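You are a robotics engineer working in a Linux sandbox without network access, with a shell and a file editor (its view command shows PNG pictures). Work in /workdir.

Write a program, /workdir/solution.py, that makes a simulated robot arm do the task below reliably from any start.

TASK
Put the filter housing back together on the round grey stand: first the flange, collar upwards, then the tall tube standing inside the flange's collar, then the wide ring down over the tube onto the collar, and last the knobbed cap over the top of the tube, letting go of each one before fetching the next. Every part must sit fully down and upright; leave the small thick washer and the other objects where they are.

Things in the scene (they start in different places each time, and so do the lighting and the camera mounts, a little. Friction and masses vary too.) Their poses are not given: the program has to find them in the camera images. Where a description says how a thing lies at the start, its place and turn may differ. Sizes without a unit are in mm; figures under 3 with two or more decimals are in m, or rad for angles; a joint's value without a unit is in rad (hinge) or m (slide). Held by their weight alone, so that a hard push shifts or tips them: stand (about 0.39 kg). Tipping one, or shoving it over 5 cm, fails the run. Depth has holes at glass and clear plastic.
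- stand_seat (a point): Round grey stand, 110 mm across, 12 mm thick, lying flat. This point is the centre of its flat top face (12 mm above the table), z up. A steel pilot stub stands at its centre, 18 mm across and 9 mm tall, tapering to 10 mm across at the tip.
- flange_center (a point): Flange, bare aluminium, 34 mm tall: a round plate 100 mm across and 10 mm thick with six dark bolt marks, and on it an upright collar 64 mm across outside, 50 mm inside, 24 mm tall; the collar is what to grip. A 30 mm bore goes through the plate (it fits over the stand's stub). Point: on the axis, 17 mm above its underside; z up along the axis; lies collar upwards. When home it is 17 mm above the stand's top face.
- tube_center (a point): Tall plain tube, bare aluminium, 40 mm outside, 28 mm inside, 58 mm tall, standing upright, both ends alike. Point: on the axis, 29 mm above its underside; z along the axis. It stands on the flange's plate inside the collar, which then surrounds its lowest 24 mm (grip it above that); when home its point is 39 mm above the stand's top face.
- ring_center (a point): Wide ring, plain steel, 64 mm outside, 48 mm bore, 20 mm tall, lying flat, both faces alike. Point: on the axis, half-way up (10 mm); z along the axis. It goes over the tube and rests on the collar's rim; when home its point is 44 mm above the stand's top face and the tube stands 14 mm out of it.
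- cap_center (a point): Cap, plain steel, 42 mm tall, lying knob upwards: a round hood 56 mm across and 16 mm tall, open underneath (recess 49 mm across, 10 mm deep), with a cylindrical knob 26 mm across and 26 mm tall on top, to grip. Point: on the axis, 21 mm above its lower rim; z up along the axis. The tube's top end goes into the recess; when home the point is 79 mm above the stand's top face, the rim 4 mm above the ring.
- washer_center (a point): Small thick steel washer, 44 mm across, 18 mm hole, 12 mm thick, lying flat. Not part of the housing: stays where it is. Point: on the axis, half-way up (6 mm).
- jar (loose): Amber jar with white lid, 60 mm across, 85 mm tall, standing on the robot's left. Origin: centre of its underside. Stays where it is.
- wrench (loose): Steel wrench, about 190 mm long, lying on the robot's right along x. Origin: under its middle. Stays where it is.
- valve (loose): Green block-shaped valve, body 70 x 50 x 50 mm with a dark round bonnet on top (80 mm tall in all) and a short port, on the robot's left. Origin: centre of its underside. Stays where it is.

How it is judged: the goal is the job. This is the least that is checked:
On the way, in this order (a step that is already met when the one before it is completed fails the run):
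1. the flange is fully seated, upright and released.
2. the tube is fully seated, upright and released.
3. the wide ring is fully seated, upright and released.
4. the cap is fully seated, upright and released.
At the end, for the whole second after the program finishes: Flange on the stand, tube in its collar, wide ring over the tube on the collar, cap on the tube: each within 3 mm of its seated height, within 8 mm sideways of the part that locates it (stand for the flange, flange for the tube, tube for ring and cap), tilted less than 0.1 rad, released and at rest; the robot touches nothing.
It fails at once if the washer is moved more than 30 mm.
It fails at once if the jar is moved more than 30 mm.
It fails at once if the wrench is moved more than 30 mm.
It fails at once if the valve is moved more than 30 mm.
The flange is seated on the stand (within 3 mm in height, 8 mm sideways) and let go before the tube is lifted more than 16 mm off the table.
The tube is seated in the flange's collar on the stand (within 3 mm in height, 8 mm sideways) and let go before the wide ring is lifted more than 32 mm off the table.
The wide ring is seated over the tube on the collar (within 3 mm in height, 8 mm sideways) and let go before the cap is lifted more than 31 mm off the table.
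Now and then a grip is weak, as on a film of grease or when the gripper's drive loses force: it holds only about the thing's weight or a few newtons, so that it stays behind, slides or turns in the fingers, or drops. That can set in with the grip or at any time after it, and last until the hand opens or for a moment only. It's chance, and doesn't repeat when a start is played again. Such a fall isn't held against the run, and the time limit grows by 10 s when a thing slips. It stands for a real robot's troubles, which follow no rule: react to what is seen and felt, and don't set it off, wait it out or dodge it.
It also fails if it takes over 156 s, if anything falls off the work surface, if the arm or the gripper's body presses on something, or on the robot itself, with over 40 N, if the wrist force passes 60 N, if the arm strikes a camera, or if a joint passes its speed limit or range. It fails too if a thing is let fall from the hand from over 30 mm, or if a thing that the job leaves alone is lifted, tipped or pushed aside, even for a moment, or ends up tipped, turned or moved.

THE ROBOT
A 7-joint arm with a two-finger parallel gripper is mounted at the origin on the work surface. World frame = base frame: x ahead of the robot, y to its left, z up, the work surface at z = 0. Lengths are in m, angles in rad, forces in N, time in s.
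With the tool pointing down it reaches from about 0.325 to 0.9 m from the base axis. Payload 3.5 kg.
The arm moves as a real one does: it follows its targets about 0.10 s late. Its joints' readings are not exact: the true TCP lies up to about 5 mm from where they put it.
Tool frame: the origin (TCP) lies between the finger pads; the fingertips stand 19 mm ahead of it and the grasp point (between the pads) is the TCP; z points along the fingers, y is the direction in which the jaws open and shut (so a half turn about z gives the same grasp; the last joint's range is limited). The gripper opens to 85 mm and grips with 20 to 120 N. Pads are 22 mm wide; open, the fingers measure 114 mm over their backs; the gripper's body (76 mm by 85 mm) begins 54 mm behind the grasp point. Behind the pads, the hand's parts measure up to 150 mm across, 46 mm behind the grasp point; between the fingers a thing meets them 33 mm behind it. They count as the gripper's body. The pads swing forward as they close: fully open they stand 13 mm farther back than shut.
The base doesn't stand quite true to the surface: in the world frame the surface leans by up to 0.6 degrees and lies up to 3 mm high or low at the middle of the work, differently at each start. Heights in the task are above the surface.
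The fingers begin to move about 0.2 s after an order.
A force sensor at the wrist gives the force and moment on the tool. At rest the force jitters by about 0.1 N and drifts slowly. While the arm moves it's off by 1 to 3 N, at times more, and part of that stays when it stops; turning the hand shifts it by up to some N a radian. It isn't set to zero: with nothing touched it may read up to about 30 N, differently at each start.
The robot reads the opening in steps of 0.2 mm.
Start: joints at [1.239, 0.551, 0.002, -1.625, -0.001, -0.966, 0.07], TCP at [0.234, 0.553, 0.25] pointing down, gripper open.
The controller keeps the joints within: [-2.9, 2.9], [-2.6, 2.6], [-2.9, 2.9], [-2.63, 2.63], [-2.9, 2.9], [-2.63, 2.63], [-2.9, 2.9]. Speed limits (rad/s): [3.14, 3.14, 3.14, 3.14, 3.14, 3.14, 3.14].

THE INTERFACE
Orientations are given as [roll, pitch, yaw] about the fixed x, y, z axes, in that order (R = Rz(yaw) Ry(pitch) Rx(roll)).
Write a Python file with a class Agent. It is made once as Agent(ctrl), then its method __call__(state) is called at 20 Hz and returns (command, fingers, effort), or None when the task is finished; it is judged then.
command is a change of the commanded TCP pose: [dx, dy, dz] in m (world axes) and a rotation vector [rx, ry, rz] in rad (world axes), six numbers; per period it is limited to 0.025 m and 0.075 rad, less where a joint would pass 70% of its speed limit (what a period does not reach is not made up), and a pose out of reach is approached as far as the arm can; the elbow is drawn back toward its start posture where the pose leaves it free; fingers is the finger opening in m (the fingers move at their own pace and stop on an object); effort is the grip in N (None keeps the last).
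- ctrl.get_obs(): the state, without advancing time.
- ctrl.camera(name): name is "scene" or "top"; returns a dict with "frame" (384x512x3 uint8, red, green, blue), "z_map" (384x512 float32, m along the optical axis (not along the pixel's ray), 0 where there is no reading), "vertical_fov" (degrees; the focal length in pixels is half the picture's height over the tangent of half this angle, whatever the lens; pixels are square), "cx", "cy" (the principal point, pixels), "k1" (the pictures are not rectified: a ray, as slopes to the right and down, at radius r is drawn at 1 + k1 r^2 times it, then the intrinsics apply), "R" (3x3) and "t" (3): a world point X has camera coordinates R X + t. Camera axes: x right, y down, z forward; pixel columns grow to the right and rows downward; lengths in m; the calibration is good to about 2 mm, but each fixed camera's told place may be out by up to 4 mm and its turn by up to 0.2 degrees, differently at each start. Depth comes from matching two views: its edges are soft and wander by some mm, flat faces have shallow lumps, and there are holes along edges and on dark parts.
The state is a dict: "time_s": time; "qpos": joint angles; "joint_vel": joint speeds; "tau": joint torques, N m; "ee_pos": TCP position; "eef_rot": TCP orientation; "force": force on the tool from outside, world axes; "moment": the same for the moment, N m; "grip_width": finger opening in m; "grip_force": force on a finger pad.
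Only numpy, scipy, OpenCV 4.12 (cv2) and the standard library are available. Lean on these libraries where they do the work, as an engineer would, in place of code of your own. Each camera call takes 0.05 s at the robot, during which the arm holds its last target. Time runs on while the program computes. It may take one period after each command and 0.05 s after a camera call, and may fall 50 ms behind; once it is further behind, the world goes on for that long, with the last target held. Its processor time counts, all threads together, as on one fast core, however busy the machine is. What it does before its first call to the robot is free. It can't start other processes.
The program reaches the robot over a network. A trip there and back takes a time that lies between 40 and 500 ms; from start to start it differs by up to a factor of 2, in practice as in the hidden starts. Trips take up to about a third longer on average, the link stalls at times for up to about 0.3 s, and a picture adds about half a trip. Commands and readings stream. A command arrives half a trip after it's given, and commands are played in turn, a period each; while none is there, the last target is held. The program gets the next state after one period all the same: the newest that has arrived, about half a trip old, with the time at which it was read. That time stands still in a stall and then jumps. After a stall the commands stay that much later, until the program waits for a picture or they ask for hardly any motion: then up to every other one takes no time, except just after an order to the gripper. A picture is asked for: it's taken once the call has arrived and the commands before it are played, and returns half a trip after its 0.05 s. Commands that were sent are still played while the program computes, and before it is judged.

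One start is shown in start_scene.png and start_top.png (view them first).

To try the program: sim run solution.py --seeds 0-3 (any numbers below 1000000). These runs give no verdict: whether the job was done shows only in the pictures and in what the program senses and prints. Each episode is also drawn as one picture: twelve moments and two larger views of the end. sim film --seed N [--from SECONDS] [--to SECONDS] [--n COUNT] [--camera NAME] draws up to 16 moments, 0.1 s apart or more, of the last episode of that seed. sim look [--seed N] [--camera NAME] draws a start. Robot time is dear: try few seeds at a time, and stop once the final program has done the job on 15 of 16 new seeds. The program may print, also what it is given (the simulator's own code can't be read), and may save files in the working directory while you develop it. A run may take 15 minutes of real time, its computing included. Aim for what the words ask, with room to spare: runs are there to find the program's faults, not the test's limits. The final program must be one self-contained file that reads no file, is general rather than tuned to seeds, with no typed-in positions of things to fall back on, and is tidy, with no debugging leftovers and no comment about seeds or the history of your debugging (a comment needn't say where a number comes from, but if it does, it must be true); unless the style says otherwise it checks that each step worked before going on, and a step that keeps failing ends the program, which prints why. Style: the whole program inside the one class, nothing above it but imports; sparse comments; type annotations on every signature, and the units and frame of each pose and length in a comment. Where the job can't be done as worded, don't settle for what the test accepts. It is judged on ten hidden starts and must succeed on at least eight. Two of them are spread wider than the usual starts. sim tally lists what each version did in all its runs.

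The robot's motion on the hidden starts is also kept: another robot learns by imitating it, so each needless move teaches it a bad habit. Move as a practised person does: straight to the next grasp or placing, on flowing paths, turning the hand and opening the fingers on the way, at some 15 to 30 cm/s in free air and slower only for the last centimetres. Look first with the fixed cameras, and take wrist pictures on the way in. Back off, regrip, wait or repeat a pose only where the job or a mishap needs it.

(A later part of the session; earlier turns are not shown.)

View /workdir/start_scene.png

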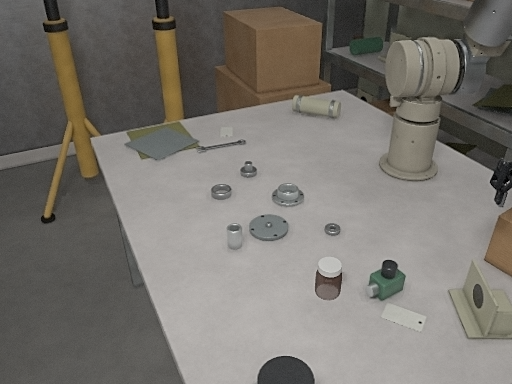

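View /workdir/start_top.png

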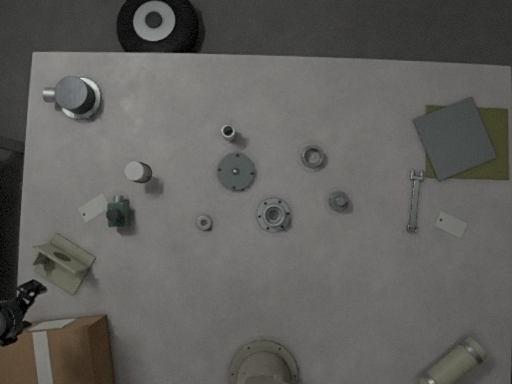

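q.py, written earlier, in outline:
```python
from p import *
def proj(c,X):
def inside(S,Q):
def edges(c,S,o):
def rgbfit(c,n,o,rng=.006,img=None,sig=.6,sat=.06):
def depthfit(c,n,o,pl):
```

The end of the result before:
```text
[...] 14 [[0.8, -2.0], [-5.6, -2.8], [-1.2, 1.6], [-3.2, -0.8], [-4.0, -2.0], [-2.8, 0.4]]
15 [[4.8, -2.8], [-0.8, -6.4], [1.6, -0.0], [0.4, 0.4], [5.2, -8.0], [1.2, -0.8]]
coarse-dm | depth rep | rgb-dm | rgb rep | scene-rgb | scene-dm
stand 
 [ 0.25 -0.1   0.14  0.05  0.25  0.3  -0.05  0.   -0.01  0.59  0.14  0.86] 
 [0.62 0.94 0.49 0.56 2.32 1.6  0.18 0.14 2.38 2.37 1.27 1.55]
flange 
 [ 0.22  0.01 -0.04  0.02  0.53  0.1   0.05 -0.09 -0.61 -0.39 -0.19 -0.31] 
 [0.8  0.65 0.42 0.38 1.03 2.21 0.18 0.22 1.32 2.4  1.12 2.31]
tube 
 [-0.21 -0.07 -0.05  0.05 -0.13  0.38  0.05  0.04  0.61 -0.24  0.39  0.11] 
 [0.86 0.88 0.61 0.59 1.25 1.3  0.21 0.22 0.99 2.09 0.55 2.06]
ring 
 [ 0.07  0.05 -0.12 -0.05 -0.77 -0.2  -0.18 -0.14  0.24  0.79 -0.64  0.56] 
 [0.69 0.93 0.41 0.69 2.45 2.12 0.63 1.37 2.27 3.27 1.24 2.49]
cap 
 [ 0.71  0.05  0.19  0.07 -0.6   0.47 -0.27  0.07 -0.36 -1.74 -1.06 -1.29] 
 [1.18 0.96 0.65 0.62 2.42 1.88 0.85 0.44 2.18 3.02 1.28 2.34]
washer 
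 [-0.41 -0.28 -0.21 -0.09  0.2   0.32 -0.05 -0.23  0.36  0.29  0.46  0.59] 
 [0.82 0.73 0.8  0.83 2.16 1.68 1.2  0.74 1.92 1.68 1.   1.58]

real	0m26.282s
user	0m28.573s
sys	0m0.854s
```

```bash
cd /workdir; mkdir -p logs; cat > exp1.py <<'E'
import numpy as np, pickle, time, sys
sys.path.insert(0,'/workdir')
from q import *
from scipy.spatial.transform import Rotation as Rot
class Agent:
    def __init__(s, ctrl):
        s.c=ctrl;s.g=s.run();s.log=[];s.w=.085;s.eff=30;s.tag='';s.pics=[]
    def __call__(s, st):
        s.st=st
        d=next(s.g,None)
        if d is None:
            pickle.dump((s.log,s.pics),open('/workdir/logs/exp1.pkl','wb'));return None
        s.p=s.p+d[:3];s.log.append(dict(st,cmd=s.p.copy(),w=s.w,tag=s.tag));return d,s.w,s.eff
    def go(s,p,v,rot=np.zeros(3)):
        d=np.array(p)-s.p;n=max(4,int(np.linalg.norm(d)/v*20*1.5));u=np.linspace(0,1,n+1);u=np.diff(u*u*(3-2*u))
        for k in u:yield np.r_[d*k,rot*k]
    def wait(s,n):
        for i in range(n):yield np.zeros(6)
    def pic(s):s.pics.append((s.c.camera('top'),s.c.camera('scene')))
    def run(s):
        s.p=s.st['ee_pos'].copy();s.pic();c=s.pics[0][0];o,pl,_=detect(c);P={}
        for n in o:p=o[n][0];P[n]=depthfit(c,n,np.r_[p,p@pl[:2]+pl[2]],pl)[0]
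        print(P)
        R=Rot.from_euler('xyz',[np.pi,0,0])*Rot.from_euler('xyz',s.st['eef_rot']).inv()
        for n,g,seat in(('flange',.03,.012),('tube',.05,.022),('ring',.022,.046),('cap',.042,.07)):
            s.tag='to';yield from s.go(s.p*[1,1,0]+[0,0,max(s.p[2],.16)],.2)
            yield from s.go(P[n]+[0,0,.16],.25,R.as_rotvec() if n=='flange' else np.zeros(3))
            yield from s.go(P[n]+[0,0,g],.1);s.tag='rest';yield from s.wait(12)
            s.tag='close';s.w=0;yield from s.wait(24);s.pic()
            s.tag='lift';yield from s.go(P[n]+[0,0,.16],.15);yield from s.go(P['stand']+[0,0,.16],.25)
            yield from s.go(P['stand']+[0,0,g+seat+.03],.1);s.tag='hover';yield from s.wait(12);s.pic();f0=s.st['force'][2];s.tag='down'
            for i in range(200):
                if s.st['force'][2]-f0>8:break
                yield np.array([0,0,-.0004,0,0,0])
            s.tag='touch';yield from s.wait(10);print(n,s.st['ee_pos']-P['stand']-[0,0,g+seat],s.st['force'][2]-f0)
            s.tag='open';s.w=.085;yield from s.wait(20)
        yield from s.go(s.p+[0,0,.1],.2);yield from s.go(s.p+[0,.25,0],.2);s.pic();yield from s.wait(2)
E
sim run exp1.py --seeds 0; ls pics
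cat > show.py <<'E'
import pickle,sys,numpy as np
np.set_printoptions(precision=1,suppress=True,linewidth=200,floatmode='fixed',sign=' ')
L=pickle.load(open(sys.argv[1],'rb'))[0];a,b=float(sys.argv[2]),float(sys.argv[3]);k=int(sys.argv[4]) if len(sys.argv)>4 else 1
for i,s in enumerate(L):
    if a<=s['time_s']<=b and i%k==0:print('%.2f %-6s'%(s['time_s'],s['tag']),s['ee_pos']*1e3,(s['cmd']-s['ee_pos'])*1e3,'F',s['force']-L[0]['force'],'M',np.round((s['moment']-L[0]['moment'])*1e3).astype(int),'w %.1f %.1f g %.1f'%(s['w']*1e3,s['grip_width']*1e3,s['grip_force']))
E
python3 show.py logs/exp1.pkl 0 22 2
```

```text
seed 0: ran (72.16 s, 0.73 s of it while the program computed)
  peaks (forces smoothed over 0.04 s; joint_speed as a share of its limit): {'wrist_N': 29.85, 'joint_speed': 0.19}
  printed:
    {'stand': array([ 0.5958    , -0.0958    , -0.00173165]), 'flange': array([ 5.82600000e-01,  1.75400000e-01, -1.24237975e-06]), 'tube': array([ 0.3966   , -0.2978   , -0.0030805]), 'ring': array([ 0.6822    , -0.1862    , -0.00227931]), 'cap': array([ 0.4938    ,  0.0898    , -0.00057664]), 'washer': array([0.5102    , 0.2766    , 0.00061448])}
    flange [ 0.00156657 -0.00094229  0.00096765] 26.72051093272355
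    tube [ 0.00241125 -0.00139084  0.0001424 ] 30.111577729661633
    ring [ 0.00173696 -0.00100288  0.00047678] 24.27317963372325
    cap [ 0.00248629 -0.00125104  0.00062158] 29.29127101492107
seed 0 drawn, picture: /workdir/pics/film_17_0.png
1 run
film_17_0.png
0.00 to     [ 232.5  553.2  250.1] [ 0.0  0.0  0.0] F [ 0.0  0.0  0.0] M [ 0  0  0] w 85.0 85.4 g 0.0
1.24 to     [ 232.4  553.3  250.1] [ 0.1 -0.1 -0.0] F [-0.1  0.0 -0.0] M [ 1  2  3] w 85.0 85.4 g 0.0
1.33 to     [ 232.4  553.3  250.1] [ 0.3 -0.4 -0.1] F [-0.2  0.0 -0.0] M [ 0  8 -1] w 85.0 85.4 g 0.0
1.43 to     [ 232.4  553.3  250.1] [ 2.4 -2.6 -0.6] F [-0.1  0.1 -0.1] M [ 4  7  7] w 85.0 85.4 g 0.0
1.52 to     [ 232.4  553.3  250.1] [ 6.5 -7.0 -1.7] F [-0.1  0.0 -0.1] M [ 5  8  3] w 85.0 85.0 g 0.0
1.62 to     [ 232.5  553.3  250.2] [ 12.4 -13.4  -3.3] F [-0.4  0.2 -0.0] M [  9  28   4] w 85.0 85.0 g 0.0
1.73 to     [ 235.0  551.2  249.9] [ 17.4 -19.6  -5.0] F [-0.1  0.8  0.0] M [ 26  30   1] w 85.0 85.0 g 0.0
1.81 to     [ 238.4  547.4  249.0] [ 23.2 -25.7  -6.4] F [-0.5  0.6 -0.4] M [ 14  22   2] w 85.0 85.0 g 0.0
1.92 to     [ 244.9  540.4  247.4] [ 27.3 -30.1  -7.5] F [ 0.3  0.3  0.2] M [ 19  23   2] w 85.0 85.0 g 0.0
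2.01 to     [ 251.9  533.0  245.7] [ 32.2 -35.4  -8.9] F [ 0.2 -0.0  0.0] M [ 15  24   8] w 85.0 85.0 g 0.0
2.12 to     [ 261.7  522.4  243.2] [ 35.3 -38.8  -9.7] F [-0.5  0.1  0.6] M [  5  28   4] w 85.0 85.0 g 0.0
2.23 to     [ 274.1  509.1  240.1] [ 36.9 -40.6 -10.2] F [-0.0  0.6  0.2] M [  0  22   7] w 85.0 85.0 g 0.0
2.33 to     [ 286.0  496.3  237.0] [ 39.8 -43.7 -10.9] F [ 0.4  1.2  0.1] M [-10  23  13] w 85.0 85.0 g 0.0
2.44 to     [ 300.2  481.0  233.4] [ 41.1 -45.2 -11.3] F [ 0.2  0.8 -0.8] M [-17  36  14] w 85.0 85.0 g 0.0
2.53 to     [ 313.0  467.2  230.5] [ 44.3 -48.8 -12.5] F [-1.4 -0.2  0.2] M [-30  39   4] w 85.0 85.0 g 0.0
2.63 to     [ 328.0  451.3  226.9] [ 45.9 -50.7 -13.2] F [ 0.4 -0.2 -0.0] M [-35  34   8] w 85.0 85.0 g 0.0
2.74 to     [ 344.7  433.1  222.3] [ 45.9 -50.5 -12.9] F [ 1.0  0.9 -1.3] M [-36  35  16] w 85.0 85.0 g 0.0
2.83 to     [ 359.5  417.2  218.4] [ 48.1 -52.8 -13.4] F [ 0.9  0.6 -0.0] M [-53  39  13] w 85.0 85.0 g 0.0
2.94 to     [ 377.4  397.9  213.8] [ 47.1 -51.8 -13.1] F [ 1.5  0.3 -0.3] M [-57  43  24] w 85.0 85.0 g 0.0
3.03 to     [ 392.8  381.3  209.9] [ 48.5 -53.3 -13.5] F [ 1.3 -1.0  1.4] M [-62  50  20] w 85.0 85.0 g 0.0
3.12 to     [ 406.8  366.0  206.2] [ 50.9 -55.9 -14.1] F [ 1.4 -0.3 -0.4] M [-64  58  26] w 85.0 85.0 g 0.0
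3.23 to     [ 425.9  344.1  200.7] [ 47.9 -51.3 -12.7] F [ 1.4 -1.2 -0.5] M [-89  68  30] w 85.0 85.0 g 0.0
3.34 to     [ 444.0  324.5  195.9] [ 45.3 -48.4 -11.9] F [ 1.4 -1.6 -0.5] M [-81  68  42] w 85.0 85.0 g 0.0
3.42 to     [ 457.8  309.7  192.4] [ 46.3 -49.6 -12.2] F [ 0.7 -0.8  0.5] M [-88  72  37] w 85.0 85.0 g 0.0
3.54 to     [ 476.4  289.5  187.4] [ 41.6 -44.4 -10.8] F [ 1.9 -1.2 -1.4] M [-88  75  47] w 85.0 85.0 g 0.0
3.63 to     [ 490.6  274.1  183.7] [ 40.5 -43.1 -10.4] F [ 0.7 -1.2 -1.3] M [-101   81   51] w 85.0 85.0 g 0.0
3.73 to     [ 504.2  259.5  180.1] [ 38.7 -41.2  -9.9] F [ 0.7 -1.2  0.1] M [-97  89  50] w 85.0 85.0 g 0.0
3.83 to     [ 519.7  243.3  176.1] [ 33.8 -36.4  -8.6] F [ 2.3 -1.4  0.3] M [-101   92   60] w 85.0 85.0 g 0.0
3.93 to     [ 532.6  229.1  172.7] [ 30.1 -32.2  -7.5] F [ 1.1 -0.9 -0.9] M [-102  100   61] w 85.0 85.0 g 0.0
4.04 to     [ 545.4  214.6  169.5] [ 24.8 -25.8  -6.3] F [ 1.7 -1.7  0.5] M [-109  103   63] w 85.0 85.0 g 0.0
4.14 to     [ 555.8  203.4  166.9] [ 20.4 -21.1  -5.3] F [ 1.8 -2.7 -0.4] M [-121  111   66] w 85.0 85.0 g 0.0
4.24 to     [ 564.5  195.0  164.7] [ 15.7 -17.0  -4.0] F [ 1.9 -1.9  0.3] M [-113  114   70] w 85.0 85.0 g 0.0
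4.33 to     [ 571.3  187.8  163.0] [ 11.0 -12.1  -2.9] F [ 1.5 -1.7 -0.0] M [-117  114   67] w 85.0 85.0 g 0.0
4.43 to     [ 577.2  181.6  161.6] [ 5.4 -6.2 -1.9] F [ 1.5 -1.7 -0.2] M [-122  119   73] w 85.0 85.0 g 0.0
4.52 to     [ 580.6  178.0  160.8] [ 2.0 -2.6 -3.1] F [ 1.9 -1.8 -0.3] M [-122  114   68] w 85.0 85.0 g 0.0
4.63 to     [ 583.1  175.3  160.2] [-0.5  0.1 -6.3] F [ 2.0 -1.7 -0.1] M [-127  126   75] w 85.0 85.0 g 0.0
4.73 to     [ 583.7  175.4  159.6] [ -1.1   0.0 -11.3] F [ 1.8 -1.7  0.2] M [-101  125   74] w 85.0 85.0 g 0.0
4.84 to     [ 583.8  175.7  157.8] [ -1.2  -0.3 -16.2] F [ 1.6 -1.6  0.1] M [-105  136   82] w 85.0 85.0 g 0.0
4.93 to     [ 584.0  175.5  154.7] [ -1.4  -0.1 -21.1] F [ 2.0 -1.2  0.5] M [-112  133   72] w 85.0 85.0 g 0.0
5.04 to     [ 583.8  175.3  148.2] [ -1.2   0.1 -23.5] F [ 1.6 -1.9 -0.1] M [-113  126   78] w 85.0 85.0 g 0.0
5.14 to     [ 583.7  175.1  140.8] [ -1.1   0.3 -25.6] F [ 0.8 -2.0 -1.0] M [-116  136   79] w 85.0 85.0 g 0.0
5.23 to     [ 583.7  175.0  133.3] [ -1.1   0.4 -28.0] F [ 1.9 -2.1  0.1] M [-108  125   71] w 85.0 85.0 g 0.0
5.33 to     [ 583.7  174.9  124.3] [ -1.1   0.5 -29.3] F [ 1.7 -1.7 -0.2] M [-113  140   85] w 85.0 85.0 g 0.0
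5.40 to     [ 583.7  174.9  118.0] [ -1.1   0.5 -33.2] F [ 1.3 -1.2 -0.6] M [-107  133   74] w 85.0 85.0 g 0.0
5.54 to     [ 583.7  174.9  103.8] [ -1.1   0.5 -29.1] F [ 1.6 -1.5  0.5] M [-109  122   72] w 85.0 85.0 g 0.0
5.63 to     [ 583.7  174.9   94.5] [ -1.1   0.5 -29.2] F [ 1.1 -1.3  0.0] M [-113  129   78] w 85.0 85.0 g 0.0
5.73 to     [ 583.7  174.9   84.3] [ -1.1   0.5 -27.9] F [ 2.2 -1.9  0.7] M [-109  131   76] w 85.0 85.0 g 0.0
5.84 to     [ 583.7  174.9   73.5] [ -1.1   0.5 -25.1] F [ 2.0 -2.0 -0.3] M [-106  129   76] w 85.0 85.0 g 0.0
5.92 to     [ 583.7  174.9   65.6] [ -1.1   0.5 -24.0] F [ 2.1 -1.6  0.8] M [-109  132   74] w 85.0 85.0 g 0.0
6.04 to     [ 583.7  174.9   55.3] [ -1.1   0.5 -19.2] F [ 2.1 -1.7  0.2] M [-116  130   74] w 85.0 85.0 g 0.0
6.12 to     [ 583.6  174.9   49.4] [ -1.0   0.5 -17.1] F [ 1.5 -1.4 -0.1] M [-102  130   73] w 85.0 85.0 g 0.0
6.22 to     [ 583.6  174.9   42.5] [ -1.0   0.5 -12.2] F [ 1.5 -2.4  0.1] M [-104  129   78] w 85.0 85.0 g 0.0
6.33 rest   [ 583.6  174.9   36.1] [-1.0  0.5 -6.1] F [ 1.3 -1.9  0.1] M [-111  122   77] w 85.0 85.0 g 0.0
6.43 rest   [ 583.6  174.9   32.4] [-1.0  0.5 -2.4] F [ 1.4 -1.7 -0.2] M [-105  132   73] w 85.0 85.0 g 0.0
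6.53 rest   [ 583.6  174.9   30.5] [-1.0  0.5 -0.5] F [ 1.4 -1.8 -0.1] M [-109  134   76] w 85.0 85.0 g 0.0
6.62 rest   [ 583.7  174.9   30.3] [-1.1  0.5 -0.3] F [ 1.6 -1.5  0.1] M [-102  136   78] w 85.0 85.0 g 0.0
6.74 rest   [ 583.5  174.8   29.9] [-0.9  0.6  0.1] F [ 1.6 -1.6 -0.1] M [-105  138   70] w 85.0 85.0 g 0.0
6.82 rest   [ 583.6  174.8   30.0] [-1.0  0.6  0.0] F [ 1.7 -1.6 -0.1] M [-106  137   76] w 85.0 85.0 g 0.0
6.93 close  [ 583.7  174.9   30.1] [-1.1  0.5 -0.1] F [ 1.6 -1.5  0.1] M [-107  131   74] w 0.0 85.0 g 0.0
7.03 close  [ 583.7  174.9   30.2] [-1.1  0.5 -0.2] F [ 1.7 -1.5 -0.1] M [-102  136   74] w 0.0 85.0 g 0.0
7.13 close  [ 583.7  174.9   30.2] [-1.1  0.5 -0.2] F [ 1.5 -1.5 -0.1] M [-101  128   73] w 0.0 85.0 g 0.0
7.23 close  [ 583.7  174.9   30.2] [-1.1  0.5 -0.2] F [ 1.6 -1.5 -0.0] M [-105  135   78] w 0.0 85.0 g 0.0
7.32 close  [ 583.7  174.9   30.2] [-1.1  0.5 -0.2] F [ 1.6 -1.6 -0.1] M [-106  131   76] w 0.0 81.6 g 0.0
7.42 close  [ 583.8  175.1   30.3] [-1.2  0.3 -0.3] F [ 1.6 -0.8  1.6] M [ 183  143   69] w 0.0 67.0 g 0.8
7.54 close  [ 584.5  175.1   30.8] [-1.9  0.3 -0.8] F [ 0.7 -1.7  2.4] M [-142  342   73] w 0.0 63.0 g 34.2
7.61 close  [ 584.4  175.0   30.8] [-1.8  0.4 -0.8] F [ 1.6 -1.2  5.5] M [  10  201   74] w 0.0 63.0 g 34.5
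7.73 close  [ 584.4  175.0   30.8] [-1.8  0.4 -0.8] F [ 2.2 -0.8  6.0] M [ 92  75  69] w 0.0 63.0 g 34.6
7.84 close  [ 584.4  175.0   30.8] [-1.8  0.4 -0.8] F [ 2.1 -0.8  6.1] M [ 90  97  72] w 0.0 63.0 g 34.6
7.92 close  [ 584.4  175.0   30.8] [-1.8  0.4 -0.8] F [ 2.1 -0.7  6.1] M [ 93  93  69] w 0.0 63.0 g 34.6
8.04 close  [ 584.4  175.0   30.8] [-1.8  0.4 -0.8] F [ 2.0 -0.8  6.1] M [  98  103   68] w 0.0 63.0 g 34.6
8.12 lift   [ 584.4  175.0   30.8] [-1.8  0.4 -0.3] F [ 2.0 -0.8  6.1] M [ 95  97  70] w 0.0 63.0 g 34.6
8.70 lift   [ 584.4  175.1   30.8] [-1.8  0.3  4.0] F [ 2.1 -0.8  6.0] M [ 97  91  74] w 0.0 63.0 g 34.6
8.80 lift   [ 584.4  175.1   30.8] [-1.8  0.3 11.7] F [ 2.2 -0.8  5.6] M [ 102   97   74] w 0.0 63.0 g 34.5
8.92 lift   [ 583.0  174.8   31.2] [-0.4  0.6 22.0] F [ 1.4 -1.7 -3.1] M [-103  129   73] w 0.0 63.0 g 33.8
8.99 lift   [ 582.0  174.5   34.4] [  0.6   0.9  31.6] F [ 1.1 -2.2 -2.9] M [-109  160   71] w 0.0 63.0 g 33.8
9.11 lift   [ 583.0  174.7   43.8] [-0.4  0.7 36.3] F [ 1.7 -1.7 -2.6] M [-94  70  71] w 0.0 63.0 g 33.9
9.21 lift   [ 582.3  174.6   53.5] [  0.3   0.8  41.5] F [ 0.8 -2.4 -3.9] M [-118  155   75] w 0.0 63.0 g 33.8
9.29 lift   [ 583.2  174.9   64.6] [-0.6  0.5 45.3] F [ 2.1 -1.7 -3.2] M [-101  102   77] w 0.0 63.0 g 33.8
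9.41 lift   [ 583.7  175.1   81.6] [-1.1  0.3 42.5] F [ 1.4 -1.7 -1.7] M [-111  123   79] w 0.0 63.0 g 33.8
9.45 lift   [ 583.7  175.1   87.8] [-1.1  0.3 49.0] F [ 1.8 -1.5 -2.1] M [-101  123   71] w 0.0 63.0 g 33.8
9.62 lift   [ 584.0  174.7  112.5] [-1.4  0.7 34.9] F [ 2.2 -1.8 -1.6] M [-121  177   70] w 0.0 63.0 g 33.9
9.72 lift   [ 584.0  174.8  123.6] [-1.4  0.6 31.6] F [ 1.4 -1.5 -3.4] M [-78 102  81] w 0.0 63.0 g 33.9
9.82 lift   [ 583.3  174.2  135.3] [-0.7  1.2 24.2] F [ 1.8 -1.8 -2.9] M [-114  128   71] w 0.0 63.0 g 33.8
9.89 lift   [ 583.9  174.3  144.2] [-1.3  0.3 15.8] F [ 1.1 -1.5 -2.5] M [-91 112  77] w 0.0 63.0 g 33.8
10.02 lift   [ 584.0  174.7  155.2] [-1.0 -6.0  4.8] F [ 1.5 -1.3 -2.6] M [-115  124   77] w 0.0 63.0 g 33.9
10.10 lift   [ 583.8  175.4  159.1] [ -0.3 -17.7   0.8] F [ 1.9 -1.4 -2.0] M [-77 126  76] w 0.0 63.0 g 33.9
10.22 lift   [ 583.7  174.9  160.2] [  0.5 -32.7  -0.4] F [ 1.1 -1.1 -2.6] M [-62 154  77] w 0.0 63.0 g 33.9
10.31 lift   [ 583.7  170.8  159.7] [  1.5 -47.7  -0.1] F [ 1.4 -1.0 -2.6] M [-11 146  69] w 0.0 63.0 g 33.8
10.41 lift   [ 584.0  159.9  159.5] [  2.2 -58.6   0.1] F [ 1.0 -0.6 -2.4] M [-43 119  72] w 0.0 63.0 g 33.8
10.50 lift   [ 584.9  146.0  159.7] [  2.5 -68.6  -0.4] F [ 1.9 -1.5 -1.8] M [-49 123  75] w 0.0 63.0 g 33.8
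10.61 lift   [ 586.0  126.0  160.0] [  2.5 -73.5  -0.7] F [ 1.9 -2.0 -2.6] M [-65 116  74] w 0.0 63.0 g 33.8
10.71 lift   [ 587.1  104.5  159.9] [  2.7 -77.4  -0.9] F [ 2.0 -2.0 -1.8] M [-71 123  73] w 0.0 63.0 g 33.8
10.81 lift   [ 588.2   81.0  159.9] [  2.8 -78.9  -1.0] F [ 1.1 -2.5 -2.5] M [-80 124  74] w 0.0 63.0 g 33.8
10.90 lift   [ 589.3   58.2  159.8] [  2.9 -79.9  -1.0] F [ 2.4 -2.1 -2.8] M [-96 127  76] w 0.0 63.0 g 33.8
10.99 lift   [ 590.3   34.8  159.7] [  2.9 -78.3  -1.1] F [ 1.5 -1.8 -2.8] M [-99 118  74] w 0.0 63.0 g 33.8
11.09 lift   [ 591.5    9.5  159.5] [  2.7 -72.0  -1.0] F [ 2.1 -2.8 -2.8] M [-113  100   75] w 0.0 63.0 g 33.8
11.20 lift   [592.3 -17.0 159.5] [  2.7 -61.0  -1.1] F [ 0.6 -1.0 -3.2] M [-128  141   73] w 0.0 63.0 g 33.8
11.30 lift   [593.6 -39.7 159.6] [  1.9 -49.4  -1.3] F [ 1.1 -2.6 -2.2] M [-137  120   86] w 0.0 63.0 g 33.8
11.41 lift   [594.4 -61.3 159.4] [  1.3 -33.7  -1.1] F [ 2.1 -3.0 -3.5] M [-149  119   72] w 0.0 63.0 g 33.8
11.51 lift   [595.1 -77.7 159.2] [  0.7 -18.1  -1.3] F [ 1.7 -2.4 -3.4] M [-179  128   76] w 0.0 63.0 g 33.8
11.62 lift   [596.0 -89.8 158.9] [-0.2 -6.0 -3.8] F [ 1.4 -2.6 -2.5] M [-169  111   75] w 0.0 63.0 g 33.8
11.70 lift   [596.4 -95.0 158.6] [-0.6 -0.8 -8.8] F [ 1.6 -2.6 -2.5] M [-175  117   77] w 0.0 63.0 g 33.8
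11.82 lift   [596.7 -96.3 158.2] [ -0.9   0.5 -15.7] F [ 1.6 -2.0 -2.4] M [-132  112   72] w 0.0 63.0 g 33.8
11.88 lift   [597.1 -95.6 157.3] [ -1.3  -0.2 -23.4] F [ 1.3 -1.4 -2.5] M [-58 146  77] w 0.0 63.0 g 33.8
12.00 lift   [597.7 -96.1 152.3] [ -1.9   0.3 -28.0] F [ 1.8 -2.2 -2.5] M [-137  127   75] w 0.0 63.0 g 33.8
12.11 lift   [597.2 -95.8 144.3] [ -1.4   0.0 -30.1] F [ 1.8 -1.6 -2.4] M [-94 125  72] w 0.0 63.0 g 33.8
12.20 lift   [597.0 -96.0 136.4] [ -1.2   0.2 -32.3] F [ 1.8 -2.1 -1.9] M [-112  124   78] w 0.0 63.0 g 33.8
12.32 lift   [597.0 -96.0 125.3] [ -1.2   0.2 -30.7] F [ 1.9 -1.4 -2.7] M [-106  114   75] w 0.0 63.0 g 33.8
12.40 lift   [596.9 -96.0 117.0] [ -1.1   0.2 -31.0] F [ 1.1 -1.3 -3.0] M [-109  120   72] w 0.0 63.0 g 33.8
12.52 lift   [596.9 -96.0 105.2] [ -1.1   0.2 -26.5] F [ 1.5 -0.9 -2.8] M [-109  121   74] w 0.0 63.0 g 33.8
12.62 lift   [596.9 -96.0  95.6] [ -1.1   0.2 -22.1] F [ 1.4 -1.2 -2.2] M [-100  124   73] w 0.0 63.0 g 33.8
12.70 lift   [596.8 -96.0  88.2] [ -1.0   0.2 -17.6] F [ 1.5 -2.2 -2.7] M [-103  114   68] w 0.0 63.0 g 33.8
12.78 hover  [596.8 -96.2  82.4] [ -1.0   0.4 -12.1] F [ 1.7 -1.5 -3.1] M [-105  114   72] w 0.0 63.0 g 33.8
12.91 hover  [596.7 -96.2  74.5] [-0.9  0.4 -4.2] F [ 1.7 -1.7 -3.0] M [-109  126   81] w 0.0 63.0 g 33.8
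13.01 hover  [596.7 -96.3  71.2] [-0.9  0.5 -0.9] F [ 1.8 -1.9 -2.9] M [-105  116   70] w 0.0 63.0 g 33.8
13.07 hover  [596.7 -96.2  70.4] [-0.9  0.4 -0.2] F [ 1.8 -1.5 -2.9] M [-101  122   71] w 0.0 63.0 g 33.8
13.22 hover  [597.1 -96.2  70.6] [-1.3  0.4 -0.3] F [ 1.7 -1.6 -2.4] M [-103  110   76] w 0.0 63.0 g 33.8
13.30 hover  [597.0 -96.2  70.5] [-1.2  0.4 -0.3] F [ 1.7 -1.7 -2.8] M [-110  126   70] w 0.0 63.0 g 33.8
13.40 down   [597.0 -96.1  70.5] [-1.2  0.3 -0.7] F [ 1.5 -1.6 -2.6] M [-105  126   71] w 0.0 63.0 g 33.8
13.97 down   [596.9 -96.5  70.6] [-1.1  0.7 -1.5] F [ 1.5 -1.6 -2.5] M [-100  126   70] w 0.0 63.0 g 33.8
14.07 down   [596.9 -96.6  70.6] [-1.1  0.8 -2.4] F [ 1.6 -1.5 -2.4] M [-101  123   70] w 0.0 63.0 g 33.8
14.16 down   [596.9 -96.5  70.1] [-1.1  0.7 -2.6] F [ 1.7 -1.4 -2.4] M [-106  116   75] w 0.0 63.0 g 33.8
14.24 down   [596.9 -96.4  69.3] [-1.1  0.6 -2.7] F [ 1.6 -1.6 -2.6] M [-100  124   73] w 0.0 63.0 g 33.8
14.37 down   [596.9 -96.3  68.2] [-1.1  0.5 -2.3] F [ 1.5 -1.6 -2.5] M [-100  126   70] w 0.0 63.0 g 33.8
14.47 down   [596.9 -96.3  67.4] [-1.1  0.5 -2.3] F [ 1.7 -1.7 -2.4] M [-111  120   74] w 0.0 63.0 g 33.8
14.57 down   [596.9 -96.3  66.6] [-1.1  0.5 -2.3] F [ 1.7 -1.8 -2.4] M [-107  126   78] w 0.0 63.0 g 33.8
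14.66 down   [596.8 -96.3  65.9] [-1.0  0.5 -2.4] F [ 1.5 -1.7 -2.6] M [-108  129   77] w 0.0 63.0 g 33.8
14.74 down   [596.9 -96.3  65.3] [-1.1  0.5 -2.7] F [ 1.6 -1.7 -2.7] M [-107  117   80] w 0.0 63.0 g 33.8
14.87 down   [596.9 -96.3  64.3] [-1.1  0.5 -2.5] F [ 1.6 -1.7 -2.8] M [-107  110   74] w 0.0 63.0 g 33.8
14.97 down   [596.9 -96.3  63.5] [-1.1  0.5 -2.4] F [ 1.6 -1.6 -2.4] M [-106  121   75] w 0.0 63.0 g 33.8
15.05 down   [596.9 -96.3  62.8] [-1.1  0.5 -2.6] F [ 1.6 -1.7 -2.4] M [-105  118   69] w 0.0 63.0 g 33.8
15.13 down   [596.9 -96.3  62.2] [-1.1  0.5 -2.7] F [ 1.4 -1.5 -2.5] M [-106  127   71] w 0.0 63.0 g 33.8
15.25 down   [596.9 -96.3  61.2] [-1.1  0.5 -2.6] F [ 1.7 -1.5 -2.5] M [-104  123   73] w 0.0 63.0 g 33.8
15.36 down   [596.9 -96.3  60.4] [-1.1  0.5 -2.5] F [ 1.7 -1.8 -2.6] M [-106  117   73] w 0.0 63.0 g 33.8
15.43 down   [596.9 -96.3  59.8] [-1.1  0.5 -2.8] F [ 1.8 -1.6 -2.5] M [-110  116   75] w 0.0 63.0 g 33.8
15.56 down   [596.9 -96.3  58.8] [-1.1  0.5 -2.5] F [ 1.6 -1.9 -2.5] M [-113  121   75] w 0.0 63.0 g 33.8
15.64 down   [596.9 -96.3  58.1] [-1.1  0.5 -2.6] F [ 1.9 -1.8 -2.6] M [-107  115   76] w 0.0 63.0 g 33.8
15.75 down   [596.9 -96.3  57.3] [-1.1  0.5 -2.6] F [ 2.0 -1.7 -2.6] M [-109  114   77] w 0.0 63.0 g 33.8
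15.87 down   [596.9 -96.3  56.3] [-1.1  0.5 -2.4] F [ 1.7 -1.4 -2.6] M [-96 129  75] w 0.0 63.0 g 33.8
15.96 down   [596.9 -96.3  55.6] [-1.1  0.5 -2.5] F [ 1.7 -1.5 -2.7] M [-101  124   73] w 0.0 63.0 g 33.8
16.07 down   [596.9 -96.3  54.8] [-1.1  0.5 -2.5] F [ 1.8 -1.7 -2.5] M [-99 118  71] w 0.0 63.0 g 33.8
16.16 down   [596.9 -96.3  54.1] [-1.1  0.5 -2.6] F [ 1.7 -1.5 -2.5] M [-102  124   67] w 0.0 63.0 g 33.8
16.25 down   [596.9 -96.3  53.3] [-1.1  0.5 -2.7] F [ 1.8 -1.7 -2.6] M [-108  125   72] w 0.0 63.0 g 33.8
16.37 down   [596.9 -96.3  52.4] [-1.1  0.5 -2.5] F [ 1.6 -1.9 -2.5] M [-108  126   77] w 0.0 63.0 g 33.8
16.40 down   [596.9 -96.3  52.1] [-1.1  0.5 -3.1] F [ 1.4 -1.8 -2.4] M [-103  122   81] w 0.0 63.0 g 33.8
16.57 down   [596.9 -96.3  50.8] [-1.1  0.5 -2.5] F [ 1.7 -1.5 -2.5] M [-109  116   79] w 0.0 63.0 g 33.8
16.67 down   [596.8 -96.3  50.2] [-1.0  0.5 -2.7] F [ 1.6 -1.5 -2.4] M [-102  124   73] w 0.0 63.0 g 33.8
16.77 down   [596.9 -96.3  49.5] [-1.1  0.5 -2.8] F [ 1.5 -1.6 -2.5] M [-101  124   75] w 0.0 63.0 g 33.8
16.87 down   [596.9 -96.3  48.7] [-1.1  0.5 -2.8] F [ 1.8 -1.6 -2.5] M [-108  121   71] w 0.0 63.0 g 33.8
16.95 down   [596.8 -96.3  48.0] [-1.0  0.5 -2.9] F [ 1.7 -1.8 -2.6] M [-107  114   73] w 0.0 63.0 g 33.8
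17.05 down   [596.9 -96.3  47.2] [-1.1  0.5 -2.9] F [ 1.8 -1.8 -2.4] M [-107  120   67] w 0.0 63.0 g 33.8
17.17 down   [596.9 -96.3  46.2] [-1.1  0.5 -2.8] F [ 1.7 -1.6 -2.3] M [-99 124  68] w 0.0 63.0 g 33.8
17.27 down   [596.9 -96.3  45.4] [-1.1  0.5 -2.8] F [ 1.7 -1.7 -2.5] M [-117  122   80] w 0.0 63.0 g 33.8
17.36 down   [596.9 -96.3  44.7] [-1.1  0.5 -2.8] F [ 1.6 -1.8 -2.6] M [-108  120   75] w 0.0 63.0 g 33.8
17.47 down   [596.9 -96.3  43.8] [-1.1  0.5 -2.8] F [ 1.7 -1.8 -2.6] M [-111  122   78] w 0.0 63.0 g 33.8
17.56 down   [596.9 -96.3  43.1] [-1.1  0.5 -2.9] F [ 1.5 -1.6 -2.9] M [-111  128   74] w 0.0 63.0 g 33.8
17.65 down   [596.9 -96.3  42.4] [-1.1  0.5 -2.9] F [ 1.6 -1.6 -2.8] M [-106  121   76] w 0.0 63.0 g 33.8
17.75 down   [596.9 -96.3  41.6] [-1.1  0.5 -2.9] F [ 1.5 -1.6 -2.7] M [-101  121   78] w 0.0 63.0 g 33.8
17.84 touch  [597.1 -96.5  41.4] [-1.3  0.7 -3.1] F [ 0.6 -0.2  5.8] M [-53 311  59] w 0.0 63.0 g 34.5
17.97 touch  [597.2 -96.6  41.3] [-1.4  0.8 -3.0] F [-0.7  0.6 14.3] M [ 199  602   61] w 0.0 63.0 g 35.2
18.05 touch  [597.3 -96.7  41.3] [-1.5  0.9 -3.0] F [-1.5  1.2 19.8] M [ 373  773   67] w 0.0 63.0 g 35.7
18.17 touch  [597.4 -96.7  41.2] [-1.6  0.9 -3.0] F [-2.1  1.8 24.4] M [ 507  914   65] w 0.0 63.0 g 36.0
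18.24 touch  [597.4 -96.7  41.2] [-1.6  0.9 -3.0] F [-2.1  1.7 24.2] M [ 516  921   69] w 0.0 63.0 g 36.0
18.36 open   [597.4 -96.7  41.2] [-1.6  0.9 -3.0] F [-2.1  1.7 24.1] M [ 505  911   61] w 85.0 63.0 g 36.0
18.38 open   [597.4 -96.7  41.2] [-1.6  0.9 -3.0] F [-2.1  1.7 24.1] M [ 503  912   66] w 85.0 63.0 g 36.0
18.55 open   [597.4 -96.7  41.2] [-1.6  0.9 -3.0] F [-1.9  1.6 23.9] M [ 487  896   70] w 85.0 63.0 g 36.0
18.66 open   [597.4 -96.7  41.2] [-1.6  0.9 -3.0] F [-1.9  1.6 23.7] M [ 486  893   64] w 85.0 63.0 g 36.0
18.75 open   [597.5 -96.8  41.2] [-1.7  1.0 -2.9] F [-1.0 -1.2  5.0] M [-77 532  75] w 85.0 63.6 g 18.3
18.84 open   [596.7 -96.6  38.6] [-0.9  0.8 -0.3] F [ 0.9 -1.3 -0.9] M [-104  170   67] w 85.0 75.6 g 0.0
18.97 open   [596.7 -96.4  38.5] [-0.9  0.6 -0.2] F [ 1.2 -1.4 -0.3] M [-101  163   73] w 85.0 85.0 g 0.0
19.02 open   [597.0 -96.6  38.5] [-1.2  0.8 -0.2] F [ 1.9 -1.9 -0.0] M [-123  112   77] w 85.0 85.0 g 0.0
19.14 open   [596.9 -96.4  38.5] [-1.1  0.6 -0.2] F [ 1.8 -1.6 -0.1] M [-101  117   75] w 85.0 85.0 g 0.0
19.25 open   [597.0 -96.6  38.6] [-1.2  0.8 -0.3] F [ 1.8 -1.6  0.2] M [-112  116   80] w 85.0 85.0 g 0.0
19.34 to     [596.9 -96.4  38.5] [-1.1  0.6  0.9] F [ 1.6 -1.5 -0.2] M [-104  132   75] w 85.0 85.0 g 0.0
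19.47 to     [596.9 -96.5  38.5] [-1.1  0.7  8.8] F [ 1.6 -1.6  0.0] M [-106  126   74] w 85.0 85.0 g 0.0
19.55 to     [596.8 -96.4  38.5] [-1.0  0.6 22.7] F [ 1.7 -1.6 -0.1] M [-106  122   76] w 85.0 85.0 g 0.0
19.66 to     [595.3 -96.2  39.5] [  0.5   0.4  39.7] F [ 1.4 -1.2 -1.0] M [-108  141   76] w 85.0 85.0 g 0.0
19.76 to     [594.9 -96.1  48.3] [  0.9   0.3  50.8] F [ 1.1 -1.8 -0.6] M [-115  131   73] w 85.0 85.0 g 0.0
19.87 to     [596.3 -95.9  66.1] [-0.5  0.1 53.0] F [ 1.0 -2.5 -1.2] M [-111  119   72] w 85.0 85.0 g 0.0
19.94 to     [597.0 -95.9  80.9] [-1.2  0.1 56.1] F [ 1.4 -2.1 -0.3] M [-109  127   76] w 85.0 85.0 g 0.0
20.07 to     [597.2 -95.9 106.5] [-1.4  0.1 44.5] F [ 2.0 -1.7 -1.0] M [-109  138   75] w 85.0 85.0 g 0.0
20.16 to     [597.4 -95.7 124.9] [-1.6 -0.1 34.1] F [ 1.6 -2.6  0.5] M [-111  132   76] w 85.0 85.0 g 0.0
20.24 to     [597.6 -95.8 139.9] [-2.3 -0.5 20.1] F [ 1.1 -1.8  0.3] M [-114  132   76] w 85.0 85.0 g 0.0
20.37 to     [597.9 -96.1 156.3] [-6.5 -4.1  3.6] F [ 1.6 -2.1  1.2] M [-118  134   77] w 85.0 85.0 g 0.0
20.44 to     [597.7 -96.2 160.4] [-13.5 -11.4  -0.6] F [ 1.8 -1.3  0.9] M [-112  128   73] w 85.0 85.0 g 0.0
20.52 to     [596.9 -96.2 160.9] [-23.0 -21.7  -1.2] F [ 1.6 -1.6  0.2] M [-102  134   70] w 85.0 85.0 g 0.0
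20.66 to     [ 591.5 -100.4  159.1] [-30.2 -30.4   0.4] F [ 2.3 -1.4 -0.7] M [-77  90  73] w 85.0 85.0 g 0.0
20.76 to     [ 583.6 -108.8  159.0] [-36.9 -36.8   0.2] F [ 1.4 -1.3 -1.1] M [-82 106  78] w 85.0 85.0 g 0.0
20.87 to     [ 572.1 -121.2  159.6] [-41.4 -40.6  -0.6] F [ 1.9 -1.7 -0.1] M [-112  135   73] w 85.0 85.0 g 0.0
20.97 to     [ 560.4 -133.5  159.8] [-46.7 -45.6  -1.1] F [ 2.6 -1.8 -0.6] M [-76  92  72] w 85.0 85.0 g 0.0
21.07 to     [ 545.6 -148.5  159.7] [-49.4 -48.3  -1.3] F [ 2.3 -2.0  0.1] M [-107  111   73] w 85.0 85.0 g 0.0
21.15 to     [ 532.2 -162.2  159.7] [-53.5 -52.3  -1.5] F [ 2.3 -1.1  0.4] M [-99 116  81] w 85.0 85.0 g 0.0
21.25 to     [ 515.3 -179.5  159.6] [-53.6 -52.3  -1.7] F [ 2.9 -1.5  0.4] M [-104  121   73] w 85.0 85.0 g 0.0
21.37 to     [ 494.9 -200.3  159.4] [-49.2 -47.8  -1.8] F [ 1.4 -1.6  0.3] M [-105  131   74] w 85.0 85.0 g 0.0
21.44 to     [ 481.7 -213.6  159.3] [-50.6 -49.2  -1.9] F [ 1.1 -1.8  0.7] M [-109  142   79] w 85.0 85.0 g 0.0
21.56 to     [ 461.8 -233.8  159.1] [-43.3 -41.8  -1.9] F [ 0.8 -1.2 -0.5] M [-115  137   74] w 85.0 85.0 g 0.0
21.66 to     [ 445.7 -250.1  158.9] [-37.5 -35.9  -1.8] F [ 1.3 -1.0 -0.3] M [-122  130   73] w 85.0 85.0 g 0.0
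21.75 to     [ 432.3 -263.7  158.8] [-31.3 -29.7  -1.8] F [ 1.5 -0.9  0.0] M [-121  144   74] w 85.0 85.0 g 0.0
21.85 to     [ 419.5 -276.6  158.6] [-22.4 -20.7  -1.7] F [ 2.5 -1.9  1.0] M [-124  141   71] w 85.0 85.0 g 0.0
21.97 to     [ 407.6 -288.6  158.4] [-11.0  -9.2  -1.7] F [ 1.0 -1.6  0.4] M [-137  162   68] w 85.0 85.0 g 0.0
```

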